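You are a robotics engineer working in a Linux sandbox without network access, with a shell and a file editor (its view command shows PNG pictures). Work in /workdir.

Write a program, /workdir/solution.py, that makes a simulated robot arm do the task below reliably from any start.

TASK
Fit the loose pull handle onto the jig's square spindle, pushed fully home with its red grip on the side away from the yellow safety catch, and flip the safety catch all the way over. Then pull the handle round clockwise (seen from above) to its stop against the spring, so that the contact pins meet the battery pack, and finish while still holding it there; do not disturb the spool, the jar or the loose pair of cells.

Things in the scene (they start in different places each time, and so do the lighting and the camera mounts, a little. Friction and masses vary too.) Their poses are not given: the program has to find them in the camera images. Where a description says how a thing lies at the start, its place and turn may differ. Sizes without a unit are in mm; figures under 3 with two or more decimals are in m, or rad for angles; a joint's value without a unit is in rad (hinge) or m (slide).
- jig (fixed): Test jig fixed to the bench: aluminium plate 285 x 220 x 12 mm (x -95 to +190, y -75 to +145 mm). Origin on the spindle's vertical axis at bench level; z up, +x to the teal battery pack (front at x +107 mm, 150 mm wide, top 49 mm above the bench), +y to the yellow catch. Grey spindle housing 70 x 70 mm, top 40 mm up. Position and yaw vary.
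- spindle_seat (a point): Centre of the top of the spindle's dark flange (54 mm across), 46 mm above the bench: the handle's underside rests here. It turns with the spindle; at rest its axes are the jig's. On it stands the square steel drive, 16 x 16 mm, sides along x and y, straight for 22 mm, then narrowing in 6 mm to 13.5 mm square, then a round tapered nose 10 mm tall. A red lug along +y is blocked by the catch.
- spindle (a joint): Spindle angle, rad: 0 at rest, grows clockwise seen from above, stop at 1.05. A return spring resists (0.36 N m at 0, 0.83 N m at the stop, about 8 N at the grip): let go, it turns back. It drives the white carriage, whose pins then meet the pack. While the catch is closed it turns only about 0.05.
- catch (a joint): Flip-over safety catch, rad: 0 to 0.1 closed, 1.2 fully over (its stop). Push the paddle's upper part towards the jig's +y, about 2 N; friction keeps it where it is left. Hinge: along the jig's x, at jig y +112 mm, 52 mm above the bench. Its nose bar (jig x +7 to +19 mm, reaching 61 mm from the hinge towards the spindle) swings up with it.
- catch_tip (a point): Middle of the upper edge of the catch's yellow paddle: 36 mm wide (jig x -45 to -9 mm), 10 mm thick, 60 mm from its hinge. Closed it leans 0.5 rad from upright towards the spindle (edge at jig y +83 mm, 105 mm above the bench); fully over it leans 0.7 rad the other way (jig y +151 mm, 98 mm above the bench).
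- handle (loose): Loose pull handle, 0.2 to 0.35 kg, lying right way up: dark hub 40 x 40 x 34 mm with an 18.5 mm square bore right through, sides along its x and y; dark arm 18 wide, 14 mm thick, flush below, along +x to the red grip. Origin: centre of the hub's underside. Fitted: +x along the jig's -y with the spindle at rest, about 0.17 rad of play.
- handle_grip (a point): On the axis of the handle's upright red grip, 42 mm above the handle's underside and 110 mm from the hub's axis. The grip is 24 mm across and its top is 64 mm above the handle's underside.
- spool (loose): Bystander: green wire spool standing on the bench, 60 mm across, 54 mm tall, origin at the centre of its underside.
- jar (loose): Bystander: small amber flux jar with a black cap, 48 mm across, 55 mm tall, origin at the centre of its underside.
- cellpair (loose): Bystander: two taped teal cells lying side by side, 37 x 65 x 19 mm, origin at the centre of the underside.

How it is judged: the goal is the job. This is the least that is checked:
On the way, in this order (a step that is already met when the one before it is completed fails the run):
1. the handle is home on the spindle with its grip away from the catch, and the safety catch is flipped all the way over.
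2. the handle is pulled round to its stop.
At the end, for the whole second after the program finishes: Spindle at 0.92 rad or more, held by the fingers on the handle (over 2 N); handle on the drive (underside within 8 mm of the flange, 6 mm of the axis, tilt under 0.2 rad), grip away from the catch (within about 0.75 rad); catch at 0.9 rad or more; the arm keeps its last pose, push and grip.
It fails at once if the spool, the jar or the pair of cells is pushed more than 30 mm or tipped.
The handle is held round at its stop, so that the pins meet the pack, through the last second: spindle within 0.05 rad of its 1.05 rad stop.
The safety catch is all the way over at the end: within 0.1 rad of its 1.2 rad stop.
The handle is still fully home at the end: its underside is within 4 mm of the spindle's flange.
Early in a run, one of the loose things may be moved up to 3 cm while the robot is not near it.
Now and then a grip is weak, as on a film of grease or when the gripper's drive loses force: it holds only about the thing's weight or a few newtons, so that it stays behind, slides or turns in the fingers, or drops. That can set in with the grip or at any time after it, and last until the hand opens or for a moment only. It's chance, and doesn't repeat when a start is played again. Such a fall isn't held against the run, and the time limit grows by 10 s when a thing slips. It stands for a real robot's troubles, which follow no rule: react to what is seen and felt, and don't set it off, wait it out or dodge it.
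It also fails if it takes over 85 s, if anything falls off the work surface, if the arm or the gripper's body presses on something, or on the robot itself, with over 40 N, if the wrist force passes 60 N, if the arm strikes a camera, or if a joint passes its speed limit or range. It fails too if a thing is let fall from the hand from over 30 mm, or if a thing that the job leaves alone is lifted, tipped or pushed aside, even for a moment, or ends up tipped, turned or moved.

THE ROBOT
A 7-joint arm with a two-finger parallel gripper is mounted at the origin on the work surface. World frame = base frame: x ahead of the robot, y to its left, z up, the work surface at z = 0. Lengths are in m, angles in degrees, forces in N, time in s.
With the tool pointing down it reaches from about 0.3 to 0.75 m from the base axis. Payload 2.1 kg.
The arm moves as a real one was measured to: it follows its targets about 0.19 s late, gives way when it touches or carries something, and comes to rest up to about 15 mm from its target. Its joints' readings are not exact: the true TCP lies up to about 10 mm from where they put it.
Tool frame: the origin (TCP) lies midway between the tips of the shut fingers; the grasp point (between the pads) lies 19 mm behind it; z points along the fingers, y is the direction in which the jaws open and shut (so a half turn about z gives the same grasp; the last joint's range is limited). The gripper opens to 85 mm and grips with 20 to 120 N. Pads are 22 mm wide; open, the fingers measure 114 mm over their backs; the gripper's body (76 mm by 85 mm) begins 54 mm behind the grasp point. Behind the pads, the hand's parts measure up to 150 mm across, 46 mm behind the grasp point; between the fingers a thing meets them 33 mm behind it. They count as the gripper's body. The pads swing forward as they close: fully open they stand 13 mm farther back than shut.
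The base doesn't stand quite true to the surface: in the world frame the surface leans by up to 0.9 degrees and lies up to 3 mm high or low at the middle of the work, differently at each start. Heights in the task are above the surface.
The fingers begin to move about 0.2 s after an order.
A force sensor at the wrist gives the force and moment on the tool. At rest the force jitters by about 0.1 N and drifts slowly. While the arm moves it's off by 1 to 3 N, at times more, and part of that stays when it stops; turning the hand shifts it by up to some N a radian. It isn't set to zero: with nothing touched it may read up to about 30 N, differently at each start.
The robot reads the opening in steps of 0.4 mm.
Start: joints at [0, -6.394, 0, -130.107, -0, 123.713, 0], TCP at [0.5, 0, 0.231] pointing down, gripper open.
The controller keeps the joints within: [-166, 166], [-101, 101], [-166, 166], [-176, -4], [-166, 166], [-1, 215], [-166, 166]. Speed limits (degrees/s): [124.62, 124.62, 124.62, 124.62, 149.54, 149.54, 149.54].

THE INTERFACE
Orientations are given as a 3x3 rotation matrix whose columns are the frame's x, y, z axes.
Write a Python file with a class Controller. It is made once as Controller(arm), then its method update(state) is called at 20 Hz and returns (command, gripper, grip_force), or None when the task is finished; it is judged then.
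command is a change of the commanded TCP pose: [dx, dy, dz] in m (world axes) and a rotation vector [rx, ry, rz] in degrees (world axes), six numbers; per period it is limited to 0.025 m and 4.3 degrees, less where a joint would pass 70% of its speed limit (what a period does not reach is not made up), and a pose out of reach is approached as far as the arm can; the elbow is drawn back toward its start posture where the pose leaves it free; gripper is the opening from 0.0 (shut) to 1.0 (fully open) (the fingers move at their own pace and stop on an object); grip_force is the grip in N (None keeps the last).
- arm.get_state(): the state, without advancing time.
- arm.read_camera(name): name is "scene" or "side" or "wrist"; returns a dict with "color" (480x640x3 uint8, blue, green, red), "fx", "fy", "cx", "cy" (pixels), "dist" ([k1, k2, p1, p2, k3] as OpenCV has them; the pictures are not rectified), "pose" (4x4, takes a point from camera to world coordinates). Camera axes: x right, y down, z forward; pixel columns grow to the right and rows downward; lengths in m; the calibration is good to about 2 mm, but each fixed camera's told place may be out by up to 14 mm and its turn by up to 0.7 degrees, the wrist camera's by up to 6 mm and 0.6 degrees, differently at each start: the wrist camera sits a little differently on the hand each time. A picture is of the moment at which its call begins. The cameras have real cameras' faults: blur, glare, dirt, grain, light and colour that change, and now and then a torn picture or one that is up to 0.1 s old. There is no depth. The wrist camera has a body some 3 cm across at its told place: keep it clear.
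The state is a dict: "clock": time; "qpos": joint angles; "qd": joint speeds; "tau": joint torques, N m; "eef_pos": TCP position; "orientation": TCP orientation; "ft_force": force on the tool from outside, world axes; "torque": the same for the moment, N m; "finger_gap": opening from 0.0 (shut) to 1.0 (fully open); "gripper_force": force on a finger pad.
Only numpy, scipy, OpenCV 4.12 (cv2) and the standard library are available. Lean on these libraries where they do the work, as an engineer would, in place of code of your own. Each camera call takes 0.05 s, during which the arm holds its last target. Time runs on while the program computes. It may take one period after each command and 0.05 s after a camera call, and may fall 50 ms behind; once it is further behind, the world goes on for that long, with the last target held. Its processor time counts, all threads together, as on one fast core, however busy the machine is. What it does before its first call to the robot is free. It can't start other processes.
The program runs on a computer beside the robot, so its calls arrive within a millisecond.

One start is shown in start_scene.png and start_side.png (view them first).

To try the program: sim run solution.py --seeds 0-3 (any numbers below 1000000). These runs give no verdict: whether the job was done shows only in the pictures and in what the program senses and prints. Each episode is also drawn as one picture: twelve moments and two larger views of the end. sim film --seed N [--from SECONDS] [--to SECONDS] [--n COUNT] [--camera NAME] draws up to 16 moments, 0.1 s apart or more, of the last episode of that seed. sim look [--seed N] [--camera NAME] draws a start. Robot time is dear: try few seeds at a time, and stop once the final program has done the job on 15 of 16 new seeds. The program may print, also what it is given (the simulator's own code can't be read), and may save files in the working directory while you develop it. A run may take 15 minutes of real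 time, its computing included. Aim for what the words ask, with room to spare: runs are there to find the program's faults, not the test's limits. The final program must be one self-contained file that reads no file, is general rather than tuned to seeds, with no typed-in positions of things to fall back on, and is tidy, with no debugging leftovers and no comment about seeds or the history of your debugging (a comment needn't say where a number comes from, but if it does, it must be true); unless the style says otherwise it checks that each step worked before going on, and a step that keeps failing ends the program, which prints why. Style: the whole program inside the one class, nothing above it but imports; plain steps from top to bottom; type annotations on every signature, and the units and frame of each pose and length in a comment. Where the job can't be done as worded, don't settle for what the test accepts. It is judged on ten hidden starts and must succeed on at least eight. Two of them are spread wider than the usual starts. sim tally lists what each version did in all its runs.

View /workdir/start_scene.png

View /workdir/start_side.png

```bash
cd /workdir; ls -la; sim --help; sim run --help; sim look --help; sim film --help; nproc; python3 -V; python3 -c "import scipy, matplotlib"
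```

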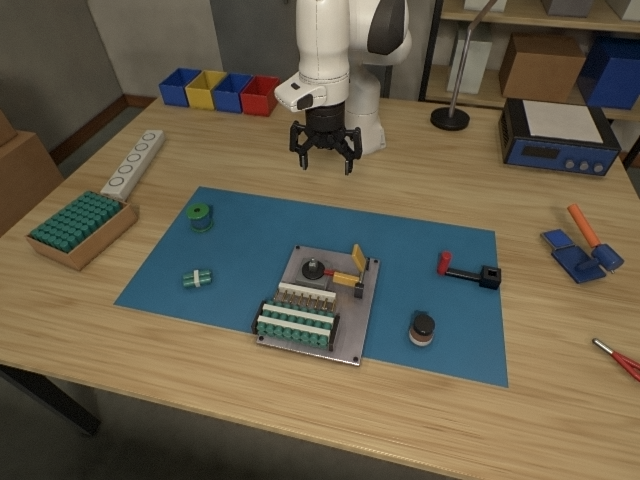

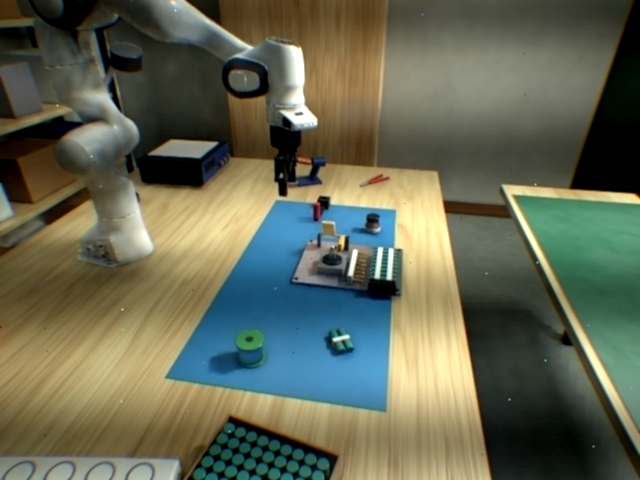

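```text
total 780
drwxr-xr-x  3 agent agent   4096 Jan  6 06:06 .
drwxr-xr-x 23 root  root    4096 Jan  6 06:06 ..
drwxr-xr-x  2 agent agent   4096 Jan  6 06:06 pics
-rw-r--r--  1 agent agent 400834 Jan  1  1970 start_scene.png
-rw-r--r--  1 agent agent 382589 Jan  1  1970 start_side.png
usage: sim [-h] {run,look,film,tally} ...

positional arguments:
  {run,look,film,tally}

options:
  -h, --help            show this help message and exit
usage: sim run [-h] [--seeds SEEDS] [--film] program

positional arguments:
  program

options:
  -h, --help     show this help message and exit
  --seeds SEEDS
  --film
usage: sim look [-h] [--seed SEED] [--camera CAMERA]

options:
  -h, --help       show this help message and exit
  --seed SEED
  --camera CAMERA
usage: sim film [-h] [--seed SEED] [--from START] [--to STOP] [--n N]
                [--camera CAMERA]

options:
  -h, --help       show this help message and exit
  --seed SEED
  --from START
  --to STOP
  --n N
  --camera CAMERA
4
Python 3.13.15
Traceback (most recent call last):
  File "<string>", line 1, in <module>
    import scipy, matplotlib
ModuleNotFoundError: No module named 'matplotlib'
```

```bash
cd /workdir; for s in 0 1 2 3 4 5 6 7; do sim look --seed $s --camera scene; done; sim look --seed 0 --camera wrist; sim look --seed 0 --camera side; ls -la pics; sim tally
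```

```text
picture: /workdir/pics/look_1.png
picture: /workdir/pics/look_2.png
picture: /workdir/pics/look_3.png
picture: /workdir/pics/look_4.png
picture: /workdir/pics/look_5.png
picture: /workdir/pics/look_6.png
picture: /workdir/pics/look_7.png
picture: /workdir/pics/look_8.png
picture: /workdir/pics/look_9.png
picture: /workdir/pics/look_10.png
total 4252
drwxr-xr-x 2 agent agent   4096 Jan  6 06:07 .
drwxr-xr-x 3 agent agent   4096 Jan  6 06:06 ..
-rw-r--r-- 1 agent agent 552672 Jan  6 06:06 look_1.png
-rw-r--r-- 1 agent agent 380471 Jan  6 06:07 look_10.png
-rw-r--r-- 1 agent agent 395283 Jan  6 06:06 look_2.png
-rw-r--r-- 1 agent agent 403490 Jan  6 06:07 look_3.png
-rw-r--r-- 1 agent agent 407063 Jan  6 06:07 look_4.png
-rw-r--r-- 1 agent agent 405449 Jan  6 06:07 look_5.png
-rw-r--r-- 1 agent agent 548362 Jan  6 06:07 look_6.png
-rw-r--r-- 1 agent agent 485323 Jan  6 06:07 look_7.png
-rw-r--r-- 1 agent agent 386698 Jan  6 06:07 look_8.png
-rw-r--r-- 1 agent agent 367344 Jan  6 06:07 look_9.png
no runs yet
```

```bash
cd /workdir; cat > mont.py <<'E'
import cv2,sys,numpy as np
def mont(files,out,cols=3,scale=1):
    ims=[cv2.imread(f) if isinstance(f,str) else f for f in files]
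    ims=[cv2.resize(i,None,fx=scale,fy=scale,interpolation=cv2.INTER_CUBIC if scale>1 else cv2.INTER_AREA) for i in ims]
    while len(ims)%cols: ims.append(np.zeros_like(ims[0]))
    cv2.imwrite(out,np.vstack([np.hstack(ims[i:i+cols]) for i in range(0,len(ims),cols)]))
if __name__=='__main__': mont(sys.argv[3:],sys.argv[1],int(sys.argv[2]))
E
python3 mont.py m.png 3 pics/look_{1,2,3,4,5,6,7,8,9}.png
```

View /workdir/m.png

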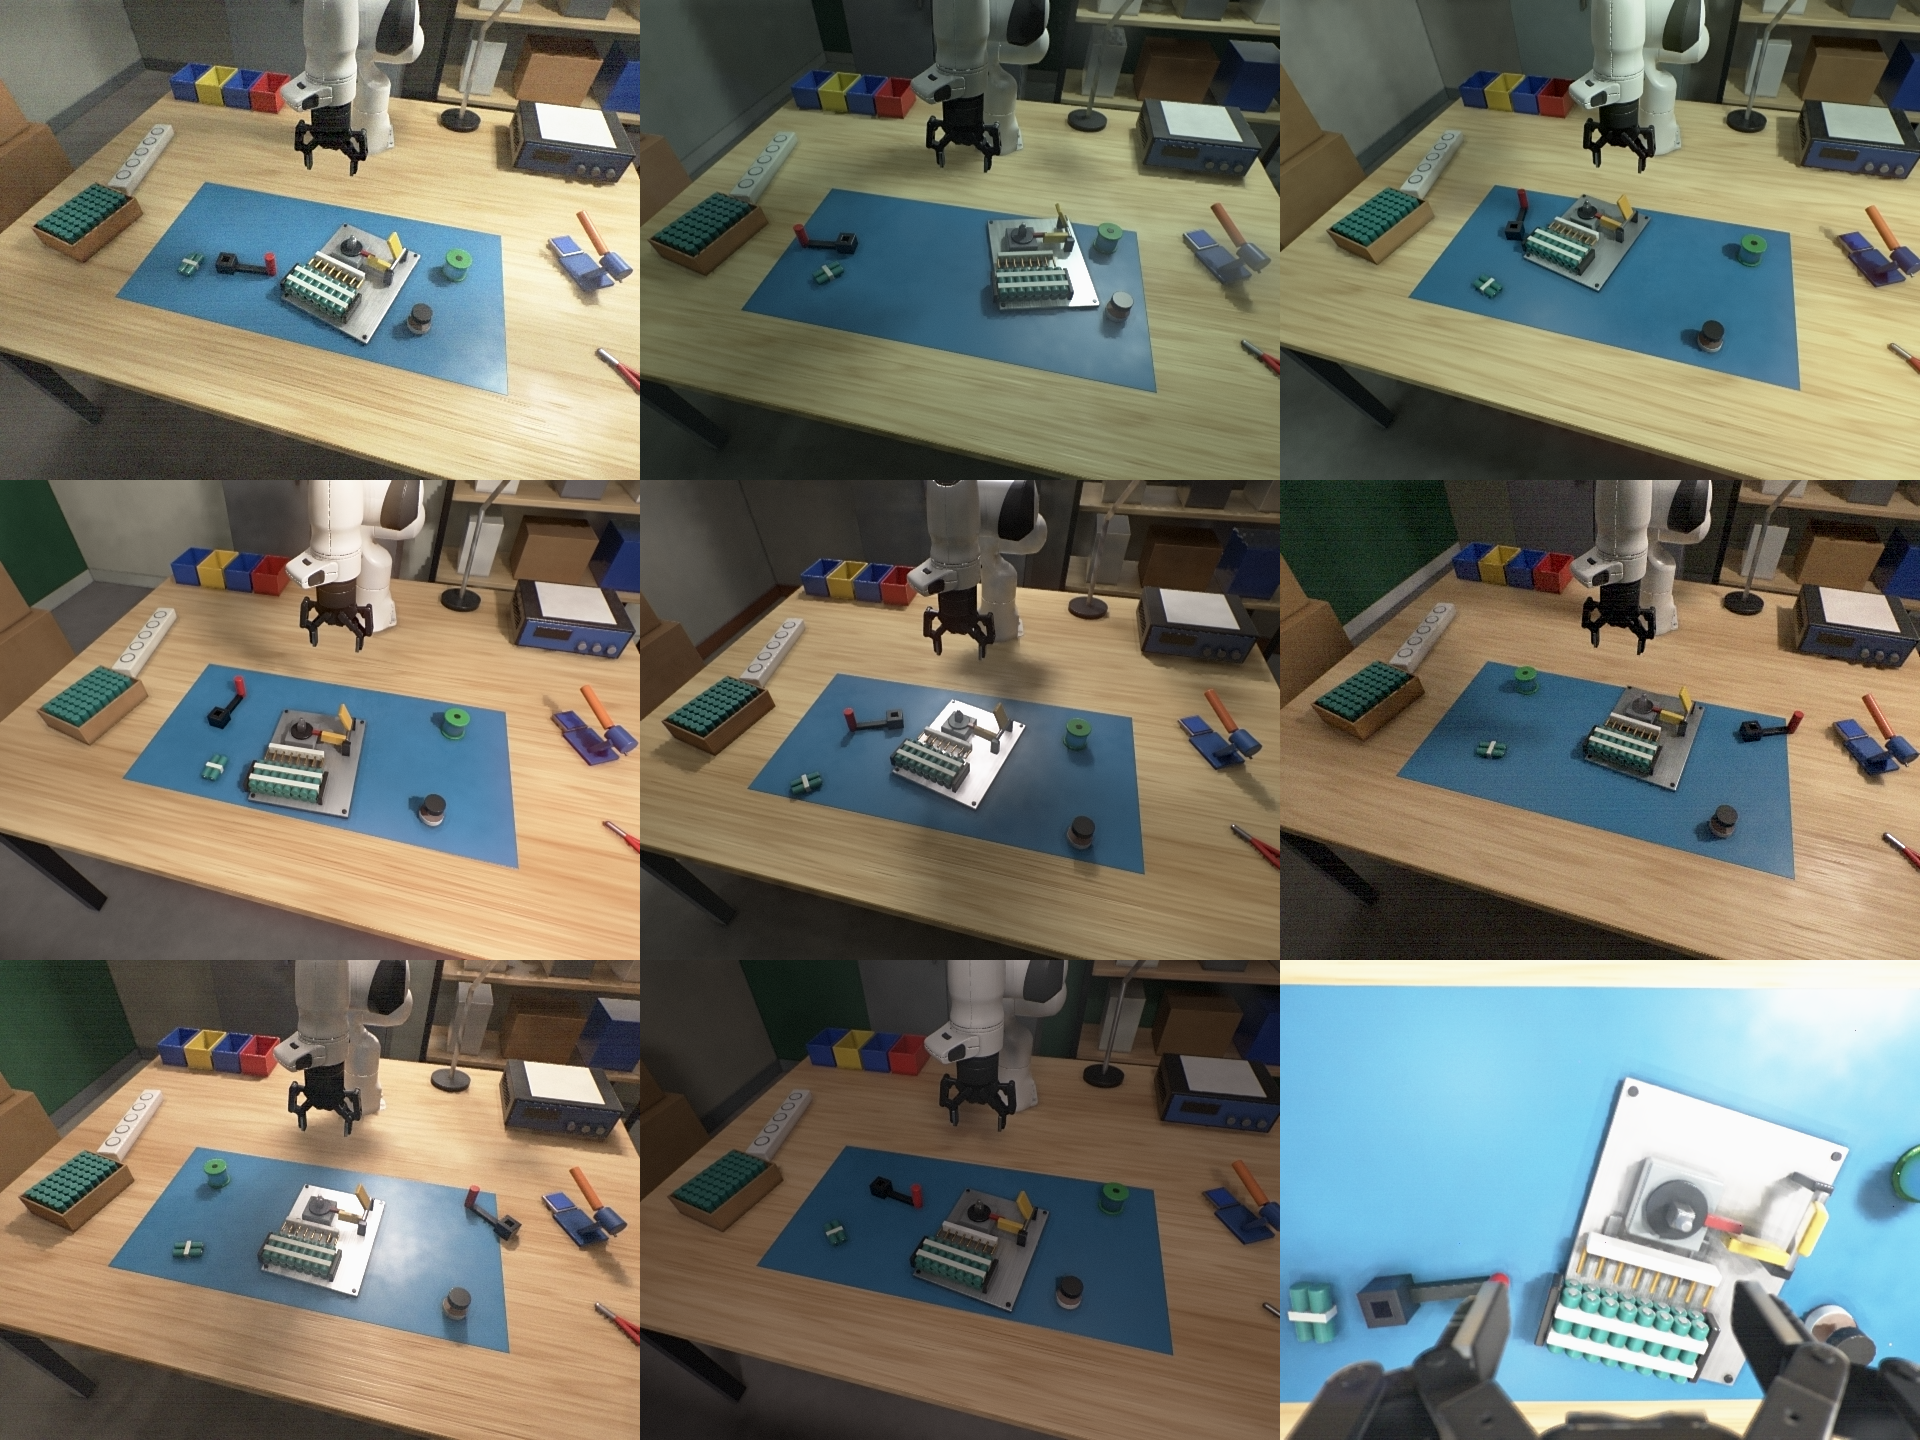

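```bash
cd /workdir; mkdir -p data; cat > probe.py <<'E'
import numpy as np, pickle, time, os
from scipy.spatial.transform import Rotation as Rot
class Controller:
    def __init__(s,arm):
        s.arm=arm; s.g=s.run(); s.log=[]; s.shots=[]; s.grip=1.0
    def update(s,st):
        s.st=st
        if not hasattr(s,'p'): s.p=np.array(st['eef_pos']); s.R=np.array(st['orientation']); s.R0=s.R.copy()
        s.log.append((dict(st),s.p.copy(),s.R.copy()))
        try: return next(s.g)
        except StopIteration:
            pickle.dump((s.log,s.shots),open('data/probe_%d.pkl'%len(os.listdir('data')),'wb')); return None
    def shot(s,n):
        c=s.arm.read_camera(n); s.shots.append((n,c,s.arm.get_state()))
    def move(s,p,yaw,T,hold=16):
        R=Rot.from_euler('z',yaw,degrees=True).as_matrix()@s.R0
        p0=s.p.copy(); R0=s.R.copy(); rv=Rot.from_matrix(R@R0.T).as_rotvec(); n=int(T*20); a0=0
        for i in range(1,n+1):
            a=0.5-0.5*np.cos(np.pi*i/n); d=(np.array(p)-p0)*(a-a0); r=rv*(a-a0); a0=a
            s.p=s.p+d; s.R=Rot.from_rotvec(r).as_matrix()@s.R
            yield np.r_[d,np.degrees(r)],s.grip,40
        for i in range(hold): yield np.zeros(6),s.grip,40
        print(p,yaw,'err',np.round((s.st['eef_pos']-s.p)*1000,1),np.round(Rot.from_matrix(s.st['orientation']@s.R.T).as_rotvec(degrees=True),2),np.round(s.st['ft_force'],1),np.round(s.st['qpos'],1))
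    def run(s):
        print(s.st)
        for n in ('scene','side','wrist'): s.shot(n); print(n,{k:v for k,v in s.shots[-1][1].items() if k!='color'})
        for p,y in [((.5,0,.32),0),((.52,-.2,.2),0),((.52,-.2,.2),80),((.5,0.05,.17),80),((.5,0.05,.17),0),((.6,0.05,.17),0),((.5,0.05,.17),-80)]:
            yield from s.move(p,y,1.5); s.shot('wrist')
        s.grip=0
        yield from s.move(p,y,.5); s.shot('wrist'); s.shot('scene'); s.shot('side')
E
sim run probe.py --seeds 0
```

```text
seed 0: ran (19.35 s)
  peaks (forces smoothed over 0.04 s; joint_speed as a share of its limit): {'wrist_N': 1.08, 'joint_speed': 0.55}
  printed:
    {'clock': 0.0, 'qpos': array([-2.91163952e-04, -6.40051522e+00,  5.90946392e-04, -1.30068420e+02,
           -7.92084911e-06,  1.23718738e+02,  5.64076469e-04]), 'qd': array([-0.14867016, -0.06094423, -0.11459234, -0.02840641,  0.05953208,
            0.26293196,  0.03719954]), 'tau': array([-2.48473637e-01, -2.62291169e+01, -3.31116833e-01,  2.22872586e+01,
            5.75568992e-01,  2.40348018e+00, -1.61601617e-02]), 'eef_pos': array([5.00333399e-01, 2.44369637e-06, 2.31686033e-01]), 'orientation': array([[ 9.99999606e-01, -4.60044492e-06,  8.87218983e-04],
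           [-4.59932867e-06, -1.00000000e+00, -1.26018111e-06],
           [ 8.87218989e-04,  1.25610000e-06, -9.99999606e-01]]), 'ft_force': array([  6.17557833,  11.9779628 , -20.0700084 ]), 'torque': array([ 0.2104649 , -0.17020433, -0.03879652]), 'gripper_force': 0.0, 'finger_gap': 0.9994379391100702}
    scene {'fx': 387.23, 'fy': 386.7, 'cx': 327.84, 'cy': 244.24, 'dist': array([0., 0., 0., 0., 0.]), 'pose': array([[-0.25693517,  0.70383396, -0.6622704 ,  1.14650902],
           [ 0.96620531,  0.20180985, -0.16037483,  0.15921311],
           [ 0.02077544, -0.68109511, -0.73190015,  0.74538948],
           [ 0.        ,  0.        ,  0.        ,  1.        ]])}
    side {'fx': 423.28, 'fy': 423.28, 'cx': 319.5, 'cy': 239.5, 'dist': array([-0.05,  0.06,  0.  ,  0.  ,  0.  ]), 'pose': array([[ 0.98057333,  0.09803048, -0.16989985,  0.76332774],
           [ 0.19608199, -0.46660169,  0.86245853, -0.97855928],
           [ 0.00527167, -0.87901814, -0.47675919,  0.63492151],
           [ 0.        ,  0.        ,  0.        ,  1.        ]])}
    wrist {'fx': 389.89, 'fy': 389.47, 'cx': 322.25, 'cy': 238.93, 'dist': array([-5.504e-02,  6.295e-02, -9.800e-04,  9.000e-05, -2.065e-02]), 'pose': array([[ 9.28718887e-05,  9.49769705e-01,  3.12949674e-01,
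             4.20554719e-01],
           [ 9.99999984e-01, -1.35539049e-04,  1.14583904e-04,
            -4.96888888e-03],
           [ 1.51245222e-04,  3.12949659e-01, -9.49769703e-01,
             3.75920291e-01],
           [ 0.00000000e+00,  0.00000000e+00,  0.00000000e+00,
             1.00000000e+00]])}
    (0.5, 0, 0.32) 0 err [ 3.  -0.  -6.7] [-0.   -0.43  0.  ] [  6.2  12.3 -20.5] [  -0.   -10.2   -0.  -121.9   -0.   112.2   -0. ]
    (0.52, -0.2, 0.2) 0 err [-6.7  2.5 -0.8] [-0.39  0.68 -0.45] [  6.2  12.1 -20.3] [ -13.3    4.4   -7.7 -122.1   -0.   126.   -20.5]
    (0.52, -0.2, 0.2) 80 err [-6.1  4.  -1.1] [-0.01  0.5  -0.7 ] [  1.5   9.8 -20.2] [ -19.1    4.4   -1.8 -122.1    0.   126.  -100.1]
    (0.5, 0.05, 0.17) 80 err [ 2.6 -1.5 -3.2] [-0.1   1.1   0.93] [  1.5   9.5 -20. ] [  -3.2    0.3    8.7 -132.4   -0.   131.6  -75.4]
    (0.5, 0.05, 0.17) 0 err [ 3.  -1.5 -3.1] [-0.07  1.06  0.96] [  5.8  12.1 -20.2] [   0.8    0.3    4.7 -132.4   -0.   131.7    4.5]
    (0.6, 0.05, 0.17) 0 err [-2.9  0.4 -1.4] [ 0.56 -0.7   0.14] [  6.2  12.2 -20. ] [   2.6   13.6    2.1 -114.6   -0.   129.     4.5]
    (0.5, 0.05, 0.17) -80 err [ 1.9 -1.7 -3.7] [-0.08  1.31  0.91] [  9.3   8.6 -20.2] [   7.1    0.4   -1.6 -132.3   -0.   131.4   84.6]
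    (0.5, 0.05, 0.17) -80 err [ 1.9 -1.7 -3.7] [-0.08  1.31  0.91] [  9.3   8.4 -20.1] [   7.1    0.4   -1.6 -132.3   -0.   131.4   84.6]
seed 0 drawn, picture: /workdir/pics/film_1_0.png
1 run
```

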